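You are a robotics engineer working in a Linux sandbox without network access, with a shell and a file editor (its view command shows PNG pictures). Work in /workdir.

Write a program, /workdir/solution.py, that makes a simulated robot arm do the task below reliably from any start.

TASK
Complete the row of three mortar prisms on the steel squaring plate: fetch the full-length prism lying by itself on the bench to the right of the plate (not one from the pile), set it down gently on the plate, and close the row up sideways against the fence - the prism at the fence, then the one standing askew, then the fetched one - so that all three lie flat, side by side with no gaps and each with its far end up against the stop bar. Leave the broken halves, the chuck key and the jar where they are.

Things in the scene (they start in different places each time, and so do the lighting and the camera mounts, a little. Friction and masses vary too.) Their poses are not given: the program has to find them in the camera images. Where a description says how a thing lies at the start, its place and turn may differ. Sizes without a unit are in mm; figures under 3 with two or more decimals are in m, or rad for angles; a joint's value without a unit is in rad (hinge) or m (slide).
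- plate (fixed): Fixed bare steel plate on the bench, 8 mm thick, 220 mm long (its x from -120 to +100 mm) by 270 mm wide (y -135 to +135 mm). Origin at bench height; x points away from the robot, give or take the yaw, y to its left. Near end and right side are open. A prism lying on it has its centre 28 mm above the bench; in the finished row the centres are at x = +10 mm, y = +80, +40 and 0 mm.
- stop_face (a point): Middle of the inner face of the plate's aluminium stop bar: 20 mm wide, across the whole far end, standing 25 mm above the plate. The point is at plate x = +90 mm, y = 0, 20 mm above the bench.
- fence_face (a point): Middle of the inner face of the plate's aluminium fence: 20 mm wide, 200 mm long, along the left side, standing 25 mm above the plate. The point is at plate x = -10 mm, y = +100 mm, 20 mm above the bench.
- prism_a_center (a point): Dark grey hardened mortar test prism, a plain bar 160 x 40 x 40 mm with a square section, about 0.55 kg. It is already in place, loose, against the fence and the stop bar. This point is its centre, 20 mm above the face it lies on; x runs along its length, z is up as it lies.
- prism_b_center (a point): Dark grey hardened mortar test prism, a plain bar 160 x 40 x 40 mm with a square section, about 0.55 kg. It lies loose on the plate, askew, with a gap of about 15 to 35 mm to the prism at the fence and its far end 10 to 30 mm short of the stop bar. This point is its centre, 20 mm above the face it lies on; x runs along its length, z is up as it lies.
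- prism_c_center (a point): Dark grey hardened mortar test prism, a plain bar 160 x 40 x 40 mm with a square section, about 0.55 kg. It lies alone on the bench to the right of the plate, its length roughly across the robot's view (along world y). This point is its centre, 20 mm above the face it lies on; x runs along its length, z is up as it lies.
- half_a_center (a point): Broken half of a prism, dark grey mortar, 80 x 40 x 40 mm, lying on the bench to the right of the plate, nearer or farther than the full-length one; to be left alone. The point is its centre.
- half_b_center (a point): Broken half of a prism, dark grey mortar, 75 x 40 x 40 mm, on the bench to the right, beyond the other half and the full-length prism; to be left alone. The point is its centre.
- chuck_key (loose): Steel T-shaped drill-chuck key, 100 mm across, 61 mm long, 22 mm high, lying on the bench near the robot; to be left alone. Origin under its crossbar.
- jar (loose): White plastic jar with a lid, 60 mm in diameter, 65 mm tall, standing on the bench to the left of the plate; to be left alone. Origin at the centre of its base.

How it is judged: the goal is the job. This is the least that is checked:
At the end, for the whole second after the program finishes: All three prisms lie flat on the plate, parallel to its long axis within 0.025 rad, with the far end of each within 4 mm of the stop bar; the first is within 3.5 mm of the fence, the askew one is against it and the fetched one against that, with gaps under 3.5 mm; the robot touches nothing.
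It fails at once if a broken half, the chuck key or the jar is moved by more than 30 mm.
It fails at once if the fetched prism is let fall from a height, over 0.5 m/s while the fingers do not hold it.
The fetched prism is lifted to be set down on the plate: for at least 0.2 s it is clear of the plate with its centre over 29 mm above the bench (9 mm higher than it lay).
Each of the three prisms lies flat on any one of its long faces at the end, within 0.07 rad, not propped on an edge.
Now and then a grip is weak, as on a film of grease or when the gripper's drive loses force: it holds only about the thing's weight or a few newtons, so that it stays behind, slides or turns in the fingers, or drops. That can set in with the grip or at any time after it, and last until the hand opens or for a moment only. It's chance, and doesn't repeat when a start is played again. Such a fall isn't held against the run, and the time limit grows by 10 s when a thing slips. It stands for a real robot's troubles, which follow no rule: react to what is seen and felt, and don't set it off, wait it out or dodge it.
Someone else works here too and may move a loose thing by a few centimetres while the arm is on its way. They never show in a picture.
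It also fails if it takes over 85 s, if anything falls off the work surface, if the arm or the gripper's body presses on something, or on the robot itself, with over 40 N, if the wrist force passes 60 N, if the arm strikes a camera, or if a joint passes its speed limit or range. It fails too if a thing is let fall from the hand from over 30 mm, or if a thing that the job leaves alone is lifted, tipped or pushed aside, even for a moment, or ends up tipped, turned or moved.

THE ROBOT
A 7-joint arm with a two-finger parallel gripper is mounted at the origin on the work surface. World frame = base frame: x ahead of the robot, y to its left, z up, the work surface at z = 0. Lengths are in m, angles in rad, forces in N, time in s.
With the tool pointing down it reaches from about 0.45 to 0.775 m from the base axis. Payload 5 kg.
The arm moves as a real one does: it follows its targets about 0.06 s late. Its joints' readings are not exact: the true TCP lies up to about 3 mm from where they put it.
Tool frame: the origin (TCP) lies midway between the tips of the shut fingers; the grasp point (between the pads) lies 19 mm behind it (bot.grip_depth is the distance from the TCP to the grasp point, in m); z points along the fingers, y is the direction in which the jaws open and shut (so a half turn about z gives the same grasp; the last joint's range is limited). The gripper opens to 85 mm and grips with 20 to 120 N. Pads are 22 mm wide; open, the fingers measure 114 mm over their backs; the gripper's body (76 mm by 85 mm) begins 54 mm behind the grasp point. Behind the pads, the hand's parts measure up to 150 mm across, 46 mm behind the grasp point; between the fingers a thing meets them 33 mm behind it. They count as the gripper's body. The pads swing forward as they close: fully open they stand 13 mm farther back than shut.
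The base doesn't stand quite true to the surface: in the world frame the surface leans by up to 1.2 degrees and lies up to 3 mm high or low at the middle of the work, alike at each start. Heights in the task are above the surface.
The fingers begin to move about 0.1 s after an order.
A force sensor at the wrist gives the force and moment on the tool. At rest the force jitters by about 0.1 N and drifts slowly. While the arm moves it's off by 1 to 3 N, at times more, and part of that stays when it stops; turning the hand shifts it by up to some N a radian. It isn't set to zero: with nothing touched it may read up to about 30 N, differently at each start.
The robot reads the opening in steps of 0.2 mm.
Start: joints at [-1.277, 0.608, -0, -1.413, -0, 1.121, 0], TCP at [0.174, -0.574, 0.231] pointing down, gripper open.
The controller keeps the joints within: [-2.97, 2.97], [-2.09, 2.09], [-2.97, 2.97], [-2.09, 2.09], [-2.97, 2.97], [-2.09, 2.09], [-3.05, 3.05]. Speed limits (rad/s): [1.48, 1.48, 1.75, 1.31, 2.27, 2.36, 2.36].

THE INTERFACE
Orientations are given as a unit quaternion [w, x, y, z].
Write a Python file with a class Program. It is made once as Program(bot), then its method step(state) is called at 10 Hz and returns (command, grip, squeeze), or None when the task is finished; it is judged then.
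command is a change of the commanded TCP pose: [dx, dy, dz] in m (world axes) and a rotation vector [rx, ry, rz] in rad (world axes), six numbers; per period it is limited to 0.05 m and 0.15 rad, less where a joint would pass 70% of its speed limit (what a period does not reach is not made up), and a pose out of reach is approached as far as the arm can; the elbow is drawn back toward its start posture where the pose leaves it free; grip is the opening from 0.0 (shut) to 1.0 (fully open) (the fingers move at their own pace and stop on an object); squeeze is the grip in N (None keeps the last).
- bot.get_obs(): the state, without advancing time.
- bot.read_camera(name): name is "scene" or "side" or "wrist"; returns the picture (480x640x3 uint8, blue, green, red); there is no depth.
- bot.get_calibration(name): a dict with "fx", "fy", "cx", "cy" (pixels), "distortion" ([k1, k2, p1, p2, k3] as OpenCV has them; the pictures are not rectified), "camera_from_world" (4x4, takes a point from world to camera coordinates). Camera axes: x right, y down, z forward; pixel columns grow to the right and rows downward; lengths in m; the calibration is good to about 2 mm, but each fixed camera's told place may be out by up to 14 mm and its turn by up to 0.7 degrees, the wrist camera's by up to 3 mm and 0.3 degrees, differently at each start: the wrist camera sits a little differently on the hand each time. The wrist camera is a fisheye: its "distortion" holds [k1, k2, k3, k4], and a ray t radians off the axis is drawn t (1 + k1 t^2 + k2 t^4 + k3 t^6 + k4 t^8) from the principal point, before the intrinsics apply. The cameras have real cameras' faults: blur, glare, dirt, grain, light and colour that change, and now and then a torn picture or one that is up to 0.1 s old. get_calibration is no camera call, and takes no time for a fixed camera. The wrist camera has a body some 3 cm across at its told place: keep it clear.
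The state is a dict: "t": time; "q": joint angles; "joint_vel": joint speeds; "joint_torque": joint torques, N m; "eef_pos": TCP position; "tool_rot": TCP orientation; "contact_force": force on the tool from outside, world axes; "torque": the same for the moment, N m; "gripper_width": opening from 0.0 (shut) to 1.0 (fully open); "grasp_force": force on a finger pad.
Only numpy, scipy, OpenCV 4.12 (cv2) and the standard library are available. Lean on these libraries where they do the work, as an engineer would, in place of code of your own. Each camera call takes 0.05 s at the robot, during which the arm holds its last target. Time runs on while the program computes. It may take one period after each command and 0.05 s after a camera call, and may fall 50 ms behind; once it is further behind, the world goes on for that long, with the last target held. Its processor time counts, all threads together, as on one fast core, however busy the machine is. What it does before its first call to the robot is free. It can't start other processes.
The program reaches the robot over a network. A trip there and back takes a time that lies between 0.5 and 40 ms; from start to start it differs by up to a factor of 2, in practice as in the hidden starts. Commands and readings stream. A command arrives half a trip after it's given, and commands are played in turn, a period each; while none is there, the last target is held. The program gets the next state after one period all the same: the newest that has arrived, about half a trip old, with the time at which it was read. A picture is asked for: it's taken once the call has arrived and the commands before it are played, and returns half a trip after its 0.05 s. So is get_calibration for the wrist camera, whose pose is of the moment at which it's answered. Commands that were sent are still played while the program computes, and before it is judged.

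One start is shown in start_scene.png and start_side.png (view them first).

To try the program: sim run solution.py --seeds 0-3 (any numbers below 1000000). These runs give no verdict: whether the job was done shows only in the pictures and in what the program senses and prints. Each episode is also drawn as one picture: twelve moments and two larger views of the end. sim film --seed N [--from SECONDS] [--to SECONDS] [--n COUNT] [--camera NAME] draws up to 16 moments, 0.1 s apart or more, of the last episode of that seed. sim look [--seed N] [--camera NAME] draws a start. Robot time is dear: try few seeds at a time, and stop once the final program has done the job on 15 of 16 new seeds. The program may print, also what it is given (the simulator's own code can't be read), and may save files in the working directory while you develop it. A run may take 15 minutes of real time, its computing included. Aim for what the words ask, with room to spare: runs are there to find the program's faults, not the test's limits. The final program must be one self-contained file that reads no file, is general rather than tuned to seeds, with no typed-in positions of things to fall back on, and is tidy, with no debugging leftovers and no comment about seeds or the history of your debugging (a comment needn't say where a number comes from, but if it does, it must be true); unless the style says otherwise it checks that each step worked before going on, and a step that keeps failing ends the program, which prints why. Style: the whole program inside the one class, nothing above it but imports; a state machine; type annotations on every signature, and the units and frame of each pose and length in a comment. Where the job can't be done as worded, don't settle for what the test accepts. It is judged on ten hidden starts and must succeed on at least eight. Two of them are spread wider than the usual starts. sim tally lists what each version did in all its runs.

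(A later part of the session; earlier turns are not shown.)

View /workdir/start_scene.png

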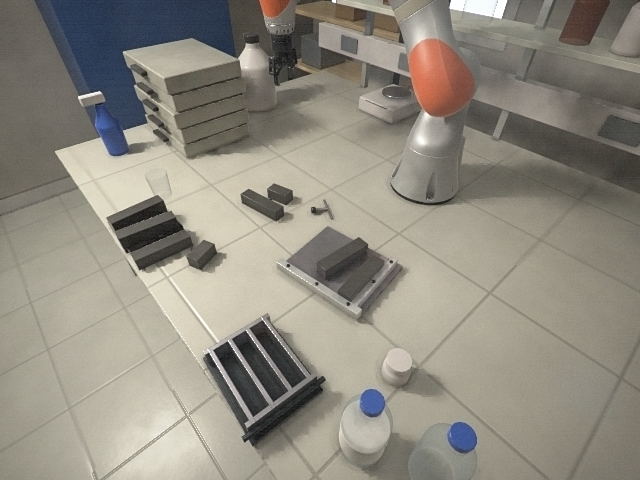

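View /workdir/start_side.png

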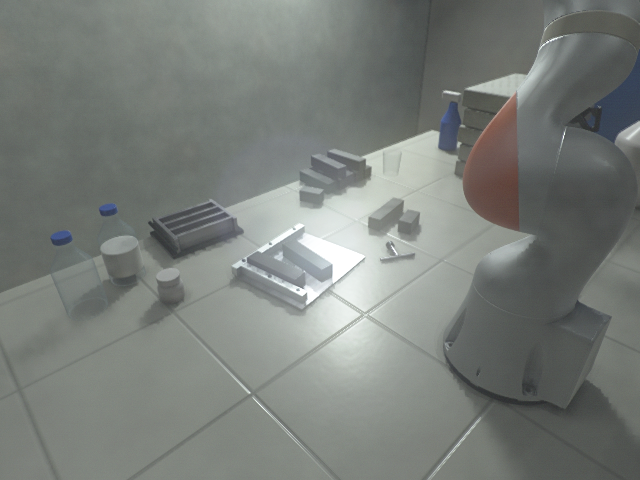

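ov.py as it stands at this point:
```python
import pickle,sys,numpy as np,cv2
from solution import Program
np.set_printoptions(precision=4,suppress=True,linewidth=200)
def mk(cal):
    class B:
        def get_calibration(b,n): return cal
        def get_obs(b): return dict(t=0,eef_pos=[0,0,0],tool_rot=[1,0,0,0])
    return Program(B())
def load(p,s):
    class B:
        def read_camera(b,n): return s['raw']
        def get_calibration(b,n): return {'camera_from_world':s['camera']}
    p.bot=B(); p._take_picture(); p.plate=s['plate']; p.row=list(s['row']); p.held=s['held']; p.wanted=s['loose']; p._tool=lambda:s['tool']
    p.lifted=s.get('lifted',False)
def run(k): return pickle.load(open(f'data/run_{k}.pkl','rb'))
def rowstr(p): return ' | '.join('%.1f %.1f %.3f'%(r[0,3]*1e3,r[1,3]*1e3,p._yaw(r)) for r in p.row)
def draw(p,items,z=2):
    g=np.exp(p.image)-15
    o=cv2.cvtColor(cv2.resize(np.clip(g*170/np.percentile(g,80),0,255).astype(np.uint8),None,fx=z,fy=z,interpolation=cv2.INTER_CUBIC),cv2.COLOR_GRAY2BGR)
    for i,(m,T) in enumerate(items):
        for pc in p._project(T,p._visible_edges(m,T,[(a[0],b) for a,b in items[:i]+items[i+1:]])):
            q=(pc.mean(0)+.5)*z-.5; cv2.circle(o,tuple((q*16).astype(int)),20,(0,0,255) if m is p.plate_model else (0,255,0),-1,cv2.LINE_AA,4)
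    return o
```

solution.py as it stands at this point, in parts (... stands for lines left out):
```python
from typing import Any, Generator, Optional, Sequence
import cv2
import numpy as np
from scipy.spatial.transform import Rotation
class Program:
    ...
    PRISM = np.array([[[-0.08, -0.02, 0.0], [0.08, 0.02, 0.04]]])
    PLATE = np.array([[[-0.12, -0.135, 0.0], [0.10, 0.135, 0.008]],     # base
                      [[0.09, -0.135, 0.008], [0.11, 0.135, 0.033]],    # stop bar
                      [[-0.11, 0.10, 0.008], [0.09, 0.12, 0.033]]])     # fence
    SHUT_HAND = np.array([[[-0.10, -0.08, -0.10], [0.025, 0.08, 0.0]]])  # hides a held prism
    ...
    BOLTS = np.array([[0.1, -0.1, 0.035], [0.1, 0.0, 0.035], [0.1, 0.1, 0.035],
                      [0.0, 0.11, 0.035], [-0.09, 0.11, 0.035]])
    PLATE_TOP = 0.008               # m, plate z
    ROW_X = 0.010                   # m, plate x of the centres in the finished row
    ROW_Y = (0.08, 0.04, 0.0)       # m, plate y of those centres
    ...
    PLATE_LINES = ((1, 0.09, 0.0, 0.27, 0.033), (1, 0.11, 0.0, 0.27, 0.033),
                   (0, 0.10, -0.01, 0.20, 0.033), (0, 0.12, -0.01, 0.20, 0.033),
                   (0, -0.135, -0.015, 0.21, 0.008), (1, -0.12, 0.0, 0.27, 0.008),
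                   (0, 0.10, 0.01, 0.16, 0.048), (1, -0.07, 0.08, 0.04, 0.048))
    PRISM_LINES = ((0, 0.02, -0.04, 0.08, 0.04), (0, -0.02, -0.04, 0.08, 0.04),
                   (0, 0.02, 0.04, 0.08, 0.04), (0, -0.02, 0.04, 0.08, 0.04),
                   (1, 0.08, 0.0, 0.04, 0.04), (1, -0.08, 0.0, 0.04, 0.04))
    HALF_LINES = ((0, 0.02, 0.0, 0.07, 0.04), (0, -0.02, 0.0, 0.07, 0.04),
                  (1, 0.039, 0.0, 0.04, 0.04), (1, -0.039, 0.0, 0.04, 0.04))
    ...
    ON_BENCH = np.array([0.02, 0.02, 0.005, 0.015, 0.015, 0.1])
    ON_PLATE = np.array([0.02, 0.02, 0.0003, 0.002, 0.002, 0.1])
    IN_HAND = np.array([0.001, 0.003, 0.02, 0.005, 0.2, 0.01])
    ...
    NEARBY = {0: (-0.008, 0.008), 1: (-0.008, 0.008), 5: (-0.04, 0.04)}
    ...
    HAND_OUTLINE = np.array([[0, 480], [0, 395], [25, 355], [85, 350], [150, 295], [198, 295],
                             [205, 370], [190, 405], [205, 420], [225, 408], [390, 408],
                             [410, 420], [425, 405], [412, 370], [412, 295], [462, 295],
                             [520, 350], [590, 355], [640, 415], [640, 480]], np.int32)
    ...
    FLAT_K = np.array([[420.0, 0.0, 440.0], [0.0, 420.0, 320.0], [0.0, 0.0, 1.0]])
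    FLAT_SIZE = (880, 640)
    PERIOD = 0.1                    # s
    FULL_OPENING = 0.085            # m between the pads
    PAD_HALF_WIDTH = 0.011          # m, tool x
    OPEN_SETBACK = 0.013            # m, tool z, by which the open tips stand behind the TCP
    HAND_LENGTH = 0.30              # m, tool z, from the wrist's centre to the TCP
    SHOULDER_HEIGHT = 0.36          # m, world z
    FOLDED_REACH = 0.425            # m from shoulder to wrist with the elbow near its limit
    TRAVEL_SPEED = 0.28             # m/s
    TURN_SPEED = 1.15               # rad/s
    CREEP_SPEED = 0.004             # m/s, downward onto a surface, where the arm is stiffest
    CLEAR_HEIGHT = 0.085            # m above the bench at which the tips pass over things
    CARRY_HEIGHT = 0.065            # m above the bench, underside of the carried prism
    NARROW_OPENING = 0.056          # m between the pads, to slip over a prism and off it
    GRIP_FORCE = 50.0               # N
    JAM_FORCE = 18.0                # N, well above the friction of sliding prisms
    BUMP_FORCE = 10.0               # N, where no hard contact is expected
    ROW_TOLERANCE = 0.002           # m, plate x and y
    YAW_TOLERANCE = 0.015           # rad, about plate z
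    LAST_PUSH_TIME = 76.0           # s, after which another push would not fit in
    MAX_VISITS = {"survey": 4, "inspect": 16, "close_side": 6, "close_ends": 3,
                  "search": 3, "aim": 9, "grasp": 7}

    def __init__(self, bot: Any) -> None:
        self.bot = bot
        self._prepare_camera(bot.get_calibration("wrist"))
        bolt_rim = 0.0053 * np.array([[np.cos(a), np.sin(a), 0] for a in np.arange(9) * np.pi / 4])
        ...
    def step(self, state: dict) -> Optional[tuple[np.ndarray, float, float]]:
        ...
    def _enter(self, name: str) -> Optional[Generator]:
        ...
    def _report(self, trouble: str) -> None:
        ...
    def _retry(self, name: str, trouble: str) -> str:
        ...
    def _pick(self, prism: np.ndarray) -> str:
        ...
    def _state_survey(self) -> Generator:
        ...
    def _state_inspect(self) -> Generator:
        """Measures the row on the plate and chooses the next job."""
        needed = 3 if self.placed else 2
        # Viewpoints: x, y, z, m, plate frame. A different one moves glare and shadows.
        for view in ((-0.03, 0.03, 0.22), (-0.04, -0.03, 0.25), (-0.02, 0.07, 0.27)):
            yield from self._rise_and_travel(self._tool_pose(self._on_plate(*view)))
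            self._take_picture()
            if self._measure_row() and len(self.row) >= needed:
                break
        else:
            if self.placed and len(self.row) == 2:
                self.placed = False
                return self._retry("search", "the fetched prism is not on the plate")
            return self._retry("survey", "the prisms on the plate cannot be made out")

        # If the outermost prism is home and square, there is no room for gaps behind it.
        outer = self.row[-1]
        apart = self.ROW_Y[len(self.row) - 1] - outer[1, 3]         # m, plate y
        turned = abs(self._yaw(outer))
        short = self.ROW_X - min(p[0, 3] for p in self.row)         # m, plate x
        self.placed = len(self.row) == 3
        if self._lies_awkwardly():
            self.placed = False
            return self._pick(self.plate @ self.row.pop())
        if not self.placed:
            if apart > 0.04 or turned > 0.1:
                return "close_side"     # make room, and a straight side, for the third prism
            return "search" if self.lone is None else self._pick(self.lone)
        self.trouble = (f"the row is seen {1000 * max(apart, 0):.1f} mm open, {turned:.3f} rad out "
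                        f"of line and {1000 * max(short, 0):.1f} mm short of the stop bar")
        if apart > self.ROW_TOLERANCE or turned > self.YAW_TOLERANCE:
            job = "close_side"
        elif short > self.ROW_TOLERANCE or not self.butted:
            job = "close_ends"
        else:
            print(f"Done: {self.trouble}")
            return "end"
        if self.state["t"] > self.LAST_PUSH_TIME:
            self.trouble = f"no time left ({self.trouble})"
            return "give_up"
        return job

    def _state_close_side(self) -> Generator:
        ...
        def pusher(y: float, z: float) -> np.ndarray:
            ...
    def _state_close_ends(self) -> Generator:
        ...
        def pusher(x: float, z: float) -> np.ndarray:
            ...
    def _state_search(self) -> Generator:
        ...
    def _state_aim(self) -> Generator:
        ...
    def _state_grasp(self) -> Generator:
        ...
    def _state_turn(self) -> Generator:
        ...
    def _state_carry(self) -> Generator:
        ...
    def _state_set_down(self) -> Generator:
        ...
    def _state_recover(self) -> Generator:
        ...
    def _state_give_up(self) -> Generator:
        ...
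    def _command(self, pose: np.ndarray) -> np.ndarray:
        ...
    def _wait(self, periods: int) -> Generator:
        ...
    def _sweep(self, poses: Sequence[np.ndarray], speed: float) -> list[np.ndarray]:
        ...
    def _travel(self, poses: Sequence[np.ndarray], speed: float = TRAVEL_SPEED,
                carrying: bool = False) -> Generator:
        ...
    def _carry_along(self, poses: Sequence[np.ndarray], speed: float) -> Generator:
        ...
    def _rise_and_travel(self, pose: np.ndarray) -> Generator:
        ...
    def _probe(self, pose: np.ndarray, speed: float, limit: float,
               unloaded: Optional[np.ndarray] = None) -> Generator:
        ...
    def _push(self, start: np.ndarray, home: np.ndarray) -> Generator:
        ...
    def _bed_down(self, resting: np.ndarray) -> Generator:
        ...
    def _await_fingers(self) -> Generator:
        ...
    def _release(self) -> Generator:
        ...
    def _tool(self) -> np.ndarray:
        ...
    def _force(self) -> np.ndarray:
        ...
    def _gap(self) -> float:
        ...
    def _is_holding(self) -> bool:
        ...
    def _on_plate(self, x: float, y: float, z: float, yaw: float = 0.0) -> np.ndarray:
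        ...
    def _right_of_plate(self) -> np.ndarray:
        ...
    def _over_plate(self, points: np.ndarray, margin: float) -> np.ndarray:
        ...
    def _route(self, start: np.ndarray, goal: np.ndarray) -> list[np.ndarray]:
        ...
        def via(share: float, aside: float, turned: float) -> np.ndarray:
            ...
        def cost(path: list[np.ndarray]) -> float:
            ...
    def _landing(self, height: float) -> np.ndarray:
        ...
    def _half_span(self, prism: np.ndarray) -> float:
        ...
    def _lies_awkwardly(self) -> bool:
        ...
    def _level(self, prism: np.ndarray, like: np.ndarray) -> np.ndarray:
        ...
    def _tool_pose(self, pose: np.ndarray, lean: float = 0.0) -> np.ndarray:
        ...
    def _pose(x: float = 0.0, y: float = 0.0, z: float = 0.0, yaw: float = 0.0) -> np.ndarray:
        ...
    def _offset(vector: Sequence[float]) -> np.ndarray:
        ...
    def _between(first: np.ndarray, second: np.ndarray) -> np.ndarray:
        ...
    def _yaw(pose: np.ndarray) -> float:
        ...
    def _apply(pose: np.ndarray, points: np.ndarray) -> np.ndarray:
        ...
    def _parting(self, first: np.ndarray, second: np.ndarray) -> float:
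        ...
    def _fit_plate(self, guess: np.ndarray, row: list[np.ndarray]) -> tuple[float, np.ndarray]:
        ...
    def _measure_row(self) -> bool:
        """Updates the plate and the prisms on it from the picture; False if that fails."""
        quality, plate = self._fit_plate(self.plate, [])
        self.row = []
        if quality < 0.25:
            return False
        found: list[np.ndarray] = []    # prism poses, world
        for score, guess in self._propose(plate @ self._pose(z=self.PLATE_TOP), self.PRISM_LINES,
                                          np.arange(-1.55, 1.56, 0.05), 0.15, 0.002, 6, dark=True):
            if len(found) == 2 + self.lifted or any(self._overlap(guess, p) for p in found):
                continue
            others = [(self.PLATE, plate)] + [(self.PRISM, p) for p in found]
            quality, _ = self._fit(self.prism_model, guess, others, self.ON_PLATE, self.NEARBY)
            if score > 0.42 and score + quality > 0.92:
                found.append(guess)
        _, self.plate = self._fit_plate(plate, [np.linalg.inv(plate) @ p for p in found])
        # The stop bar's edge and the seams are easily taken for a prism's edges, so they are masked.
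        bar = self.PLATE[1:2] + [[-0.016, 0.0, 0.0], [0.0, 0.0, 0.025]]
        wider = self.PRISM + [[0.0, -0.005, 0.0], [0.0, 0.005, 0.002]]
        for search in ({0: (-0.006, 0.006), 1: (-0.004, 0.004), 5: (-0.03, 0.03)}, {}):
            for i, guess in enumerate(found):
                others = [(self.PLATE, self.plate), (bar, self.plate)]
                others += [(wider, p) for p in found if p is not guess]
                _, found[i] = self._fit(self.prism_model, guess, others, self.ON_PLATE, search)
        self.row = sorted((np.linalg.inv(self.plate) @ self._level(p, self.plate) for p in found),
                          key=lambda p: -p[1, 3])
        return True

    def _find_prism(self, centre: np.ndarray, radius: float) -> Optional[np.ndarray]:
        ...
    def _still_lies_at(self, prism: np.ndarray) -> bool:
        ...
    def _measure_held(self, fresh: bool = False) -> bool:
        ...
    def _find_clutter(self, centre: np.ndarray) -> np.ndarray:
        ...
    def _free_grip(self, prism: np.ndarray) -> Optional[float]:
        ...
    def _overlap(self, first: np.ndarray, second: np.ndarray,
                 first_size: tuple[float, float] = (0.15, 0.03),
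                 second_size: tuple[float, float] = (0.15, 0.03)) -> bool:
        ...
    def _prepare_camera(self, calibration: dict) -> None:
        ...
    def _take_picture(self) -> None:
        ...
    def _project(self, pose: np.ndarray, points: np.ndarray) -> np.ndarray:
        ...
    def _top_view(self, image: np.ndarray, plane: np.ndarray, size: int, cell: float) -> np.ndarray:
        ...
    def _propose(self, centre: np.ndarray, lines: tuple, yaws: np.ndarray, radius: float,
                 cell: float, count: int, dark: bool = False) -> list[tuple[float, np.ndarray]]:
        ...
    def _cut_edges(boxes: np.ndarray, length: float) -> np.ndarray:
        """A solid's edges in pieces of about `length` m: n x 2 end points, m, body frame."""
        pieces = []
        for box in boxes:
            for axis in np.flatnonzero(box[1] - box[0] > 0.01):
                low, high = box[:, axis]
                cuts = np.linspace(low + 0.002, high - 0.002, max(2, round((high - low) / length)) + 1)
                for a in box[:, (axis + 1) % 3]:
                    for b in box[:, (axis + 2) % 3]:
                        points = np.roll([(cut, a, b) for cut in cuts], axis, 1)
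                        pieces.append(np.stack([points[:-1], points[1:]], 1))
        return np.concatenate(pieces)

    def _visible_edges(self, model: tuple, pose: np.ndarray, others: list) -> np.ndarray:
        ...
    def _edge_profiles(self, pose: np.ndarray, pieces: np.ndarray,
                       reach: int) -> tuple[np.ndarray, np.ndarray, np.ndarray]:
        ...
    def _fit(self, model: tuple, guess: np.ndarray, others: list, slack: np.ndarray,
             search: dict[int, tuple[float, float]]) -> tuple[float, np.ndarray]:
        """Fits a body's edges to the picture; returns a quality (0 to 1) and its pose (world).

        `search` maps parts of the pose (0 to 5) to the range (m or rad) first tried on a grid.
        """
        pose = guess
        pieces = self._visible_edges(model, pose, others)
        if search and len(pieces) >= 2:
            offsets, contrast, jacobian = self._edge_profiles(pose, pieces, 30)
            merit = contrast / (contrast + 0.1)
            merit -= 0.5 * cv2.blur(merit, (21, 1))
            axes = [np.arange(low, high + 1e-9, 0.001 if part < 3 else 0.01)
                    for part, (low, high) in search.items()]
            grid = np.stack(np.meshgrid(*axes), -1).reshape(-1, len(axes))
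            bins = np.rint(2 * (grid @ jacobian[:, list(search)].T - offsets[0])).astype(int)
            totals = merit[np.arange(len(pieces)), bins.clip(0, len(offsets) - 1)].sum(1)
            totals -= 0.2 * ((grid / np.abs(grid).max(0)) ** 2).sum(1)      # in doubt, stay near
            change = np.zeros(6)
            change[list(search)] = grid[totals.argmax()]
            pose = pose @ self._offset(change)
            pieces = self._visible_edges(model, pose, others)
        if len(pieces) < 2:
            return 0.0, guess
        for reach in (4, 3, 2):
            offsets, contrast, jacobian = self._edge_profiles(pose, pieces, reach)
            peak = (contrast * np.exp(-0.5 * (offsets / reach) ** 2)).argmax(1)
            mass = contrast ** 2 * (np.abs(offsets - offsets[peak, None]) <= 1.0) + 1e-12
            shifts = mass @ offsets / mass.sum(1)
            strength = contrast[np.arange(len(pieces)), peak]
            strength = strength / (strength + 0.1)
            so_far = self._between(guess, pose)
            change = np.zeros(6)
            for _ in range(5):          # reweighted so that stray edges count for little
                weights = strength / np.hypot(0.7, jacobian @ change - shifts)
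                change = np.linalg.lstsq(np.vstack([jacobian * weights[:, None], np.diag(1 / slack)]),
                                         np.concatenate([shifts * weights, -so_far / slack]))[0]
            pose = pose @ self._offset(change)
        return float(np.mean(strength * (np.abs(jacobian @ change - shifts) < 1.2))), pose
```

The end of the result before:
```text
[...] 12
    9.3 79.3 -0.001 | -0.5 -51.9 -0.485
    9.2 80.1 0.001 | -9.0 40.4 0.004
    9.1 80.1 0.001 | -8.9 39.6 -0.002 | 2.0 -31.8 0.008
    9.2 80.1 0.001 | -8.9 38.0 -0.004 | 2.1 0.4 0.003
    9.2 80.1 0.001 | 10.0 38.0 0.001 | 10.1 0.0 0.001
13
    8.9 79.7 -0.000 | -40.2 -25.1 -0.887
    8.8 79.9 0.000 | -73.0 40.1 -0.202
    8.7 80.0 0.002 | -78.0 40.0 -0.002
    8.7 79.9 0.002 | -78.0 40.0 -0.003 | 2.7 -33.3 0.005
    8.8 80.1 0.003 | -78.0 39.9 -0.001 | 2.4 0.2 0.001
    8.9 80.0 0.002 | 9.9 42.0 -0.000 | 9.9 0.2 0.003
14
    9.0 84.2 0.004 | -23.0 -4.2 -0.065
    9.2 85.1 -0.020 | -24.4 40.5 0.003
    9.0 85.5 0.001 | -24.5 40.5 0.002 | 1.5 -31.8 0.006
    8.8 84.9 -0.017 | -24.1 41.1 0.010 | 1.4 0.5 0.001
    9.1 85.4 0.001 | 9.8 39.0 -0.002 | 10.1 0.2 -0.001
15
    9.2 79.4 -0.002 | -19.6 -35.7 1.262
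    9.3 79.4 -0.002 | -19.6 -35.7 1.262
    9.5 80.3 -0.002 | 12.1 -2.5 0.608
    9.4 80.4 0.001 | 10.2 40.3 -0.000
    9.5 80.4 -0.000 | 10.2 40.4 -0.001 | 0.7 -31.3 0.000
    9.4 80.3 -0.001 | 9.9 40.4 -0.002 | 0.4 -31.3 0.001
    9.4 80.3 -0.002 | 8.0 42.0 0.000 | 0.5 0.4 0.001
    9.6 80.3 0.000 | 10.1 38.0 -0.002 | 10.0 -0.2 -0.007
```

```bash
cd /workdir; python3 - <<'E'
exec(open('ed.py').read())
block("        # The stop bar's edge and the seams","        self.row = sorted",'''        # Masks for what is easily mistaken: ends close to the stop bar, feet close to a neighbour.
        bar = self.PLATE[1:2] + [[-0.016, 0.0, 0.0], [0.0, 0.0, 0.025]]
        skirt = self.PRISM + [[0.0, -0.007, 0.0], [0.0, 0.007, -0.008]]
        for i, guess in enumerate(found):
            others = [(self.PLATE, self.plate), (bar, self.plate)]
            others += [(skirt, p) for p in found if p is not guess]
            _, found[i] = self._fit(self.prism_model, guess, others, self.ON_PLATE,
                                    {0: (-0.006, 0.006), 1: (-0.004, 0.004), 5: (-0.03, 0.03)})
''')
rep("max(2, round((high - low) / length)) + 1)","max(3, round((high - low) / length)) + 1)")
save()
E
cat > t9.py <<'E'
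from ov import *
import solution,re
src=open('solution.py').read()
V={'base':src,'r322':src.replace("(4, 3, 2)","(3, 2, 2)")}
V['wide']=V['r322'].replace("hypot(0.7,","hypot(1.5,")
V['cent']=V['wide'].replace("<= 1.0) + 1e-12","<= 3.0) + 1e-12")
V['cent2']=V['r322'].replace("<= 1.0) + 1e-12","<= 3.0) + 1e-12").replace("(3, 2, 2)","(3, 3, 2)")
import ov
for name,code in V.items():
    ns={}; exec(code,ns); ov.Program=ns['Program']; E=[];X=[];A=[]
    for k in (0,1,2,3,4,5,6,7,8,11,12,13,14,15):
        L,shots,cal=run(k); p=mk(cal); ins=[s for s in shots if s['name']=='inspect']
        for j,s in enumerate(ins[-2:]):
            load(p,s); p.lifted=True; p._measure_row(); r=p.row
            E.append([r[2][1,3]*1e3,p._yaw(r[2])*1e3,r[1][1,3]*1e3-40,r[0][1,3]*1e3-80])
            if j: X.append([q[0,3]*1e3-10 for q in r])
    E=np.array(E);X=np.array(X); np.set_printoptions(precision=1)
    print(name,'Cy,Cyaw,By,Ay min',E.min(0),'max',E.max(0),'sd',E.std(0),'| x',X.min(0),X.max(0))
E
python3 t9.py
```

```text
base Cy,Cyaw,By,Ay min [-0.6 -9.2 -1.4 -0.9] max [ 2.  15.5  1.4  0.7] sd [0.6 6.1 0.8 0.4] | x [-1.3 -0.3 -0.3] [0.4 1.8 1.8]
r322 Cy,Cyaw,By,Ay min [-0.5 -9.1 -1.3 -0.9] max [ 2.  13.9  1.4  0.7] sd [0.6 4.8 0.8 0.4] | x [-1.3 -0.3 -0.3] [0.4 1.8 1.8]
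wide Cy,Cyaw,By,Ay min [-0.6 -8.7 -1.4 -0.7] max [ 2.  13.2  1.3  0.7] sd [0.6 4.7 0.8 0.4] | x [-1.3 -0.3 -0.3] [0.4 1.7 1.7]
cent Cy,Cyaw,By,Ay min [-0.4 -9.4 -0.5 -0.3] max [1.  0.9 1.  0.6] sd [0.3 2.6 0.4 0.2] | x [-1.2 -0.3 -0.2] [0.5 1.1 1.3]
cent2 Cy,Cyaw,By,Ay min [-0.4 -9.2 -0.5 -0.3] max [1.  0.9 1.  0.7] sd [0.3 2.4 0.4 0.2] | x [-1.3 -0.3 -0.3] [0.6 1.2 1.4]
```

```bash
cd /workdir; python3 - <<'E'
exec(open('ed.py').read())
block("        for reach in (4, 3, 2):","            strength = strength /",'''        for reach in (3, 3, 2):
            offsets, contrast, jacobian = self._edge_profiles(pose, pieces, reach)
            # The profile's centre of mass finds an edge, and the middle of a seam as well.
            mass = contrast ** 2 + 1e-12
            shifts = mass @ offsets / mass.sum(1)
            strength = contrast.max(1)
''')
save()
E
sed -i "s/^V\['wide'\].*//; s/^V\['cent.*//; s/^V=.*/V={'base':src}/" t9.py; python3 t9.py
cat > t10.py <<'E'
from ov import *
for k in map(int,sys.argv[1:]):
    L,shots,cal=run(k); p=mk(cal); prev=''; o=[]; h=None
    for i,s in enumerate(shots):
        load(p,s)
        if s['name']=='survey':
            g=p._propose(p._pose(.55,-.02), p.PLATE_LINES,np.arange(-0.7, 0.71, 0.035), 0.28, 0.003, 2); o.append('S%s'%[round(p._fit_plate(T,[])[0],2) for _,T in g])
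        if s['name']=='inspect' and prev=='survey':
            g=p._propose(p.plate@p._pose(z=.008), p.PRISM_LINES,np.arange(-1.55, 1.56, 0.05), 0.15, 0.002, 6, dark=True); kept=[]
            for a,T in g:
                if not any(p._overlap(T,K) for _,K in kept): kept.append((a,T))
            o.append('I%s'%[round(a+p._fit(p.prism_model,T,[(p.PLATE,p.plate)],p.ON_PLATE,p.NEARBY)[0],2) for a,T in kept[:3]])
        if s['name']=='close_side': o.append('still%d'%p._still_lies_at(p.plate@p.row[-1]))
        if s['name']=='grasp' and prev=='aim' and shots[i+1]['name']!='aim' and shots[i+2]['name']=='grasp': o.append('gstill%d'%p._still_lies_at(p._level(p.wanted,p.wanted))); h=None
        elif s['name'] in('grasp','set_down') and (prev!='aim' or shots[i+1]['name']=='grasp'):
            if h is not None: p.held=h
            r=p._measure_held(h is None); h=p.held; o.append('h%d %.1f %.3f'%(r,p.held[2,3]*1e3,p.held[2,0]))
        prev=s['name']
    print(k,' | '.join(o))
E
python3 t10.py 0 1 2 3 4 5 6 7 8 11 12 13 14 15
```

```text
base Cy,Cyaw,By,Ay min [-0.4 -9.8 -0.5 -0.3] max [1.  0.8 1.  0.7] sd [0.3 2.6 0.4 0.2] | x [-1.3 -0.3 -0.3] [0.6 1.2 1.4]
0 S[0.56, 0.29] | S[0.64, 0.3] | I[1.44, 1.19, 0.54] | still1 | h1 8.0 -0.006 | h1 8.1 -0.007 | h1 8.1 -0.007 | h1 8.2 -0.010 | still1
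1 S[0.71, 0.34] | I[1.48, 1.22] | h1 8.1 -0.006 | h1 8.1 -0.007 | h1 8.3 -0.007 | h1 8.2 -0.006
2 S[0.62, 0.37] | I[1.26, 1.37] | still1 | h1 8.6 -0.012 | h1 8.2 -0.009 | h1 7.6 -0.004 | h1 7.1 -0.002 | still1
3 S[0.73, 0.4] | I[1.3, 1.41] | still1 | h1 8.1 -0.008 | h1 8.2 -0.009 | h1 7.2 -0.004 | still1
4 S[0.72, 0.34] | I[1.5, 1.46] | still1 | h1 7.9 -0.003 | h1 7.8 -0.004 | h1 8.1 -0.008 | h1 7.6 -0.009 | still1
5 S[0.73, 0.35] | I[1.28, 1.42] | still1 | h1 8.5 -0.007 | h1 8.4 -0.007 | h1 9.5 -0.005 | h1 8.9 -0.004 | still1
6 S[0.65, 0.28] | I[1.51, 1.43, 0.55] | still1 | gstill1 | h1 7.5 -0.003 | h1 7.6 -0.006 | h1 7.8 -0.010 | h1 7.8 -0.008 | still1
7 S[0.71, 0.31] | I[1.55, 1.36, 0.65] | still1 | h1 8.9 -0.012 | h1 8.9 -0.013 | h1 15.9 -0.014 | still1
8 S[0.71, 0.3] | I[1.49, 1.48] | still1 | gstill1 | h1 9.9 -0.015 | h1 27.7 -0.013 | gstill1 | h1 10.3 -0.021 | h1 9.7 -0.021 | h1 9.1 -0.020 | h1 9.0 -0.020 | still1
11 S[0.72, 0.33] | I[1.5, 1.4] | still1 | gstill1 | h1 9.1 -0.016 | h1 9.2 -0.022 | h1 8.5 -0.019 | h1 8.1 -0.013 | still1
12 S[0.77, 0.38] | I[1.43, 1.34] | still1 | gstill1 | h1 7.4 -0.001 | h1 7.6 -0.004 | h1 9.9 -0.010 | h1 8.8 -0.010 | still0
13 S[0.63, 0.3] | I[1.55, 1.46] | still1 | still1 | gstill1 | h1 8.8 -0.015 | h1 8.3 -0.008 | h1 8.1 -0.007 | h1 8.2 -0.008 | still1
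14 S[0.74, 0.26] | I[1.31, 1.34] | still1 | gstill1 | h1 7.7 -0.016 | h1 7.9 -0.016 | h1 7.5 -0.011 | h1 8.4 -0.022 | still1
15 S[0.7, 0.22] | I[1.51, 1.4] | still0 | still1 | gstill1 | h1 6.4 0.007 | h1 6.7 0.004 | h1 8.5 -0.015 | h1 8.2 -0.016 | still0
```

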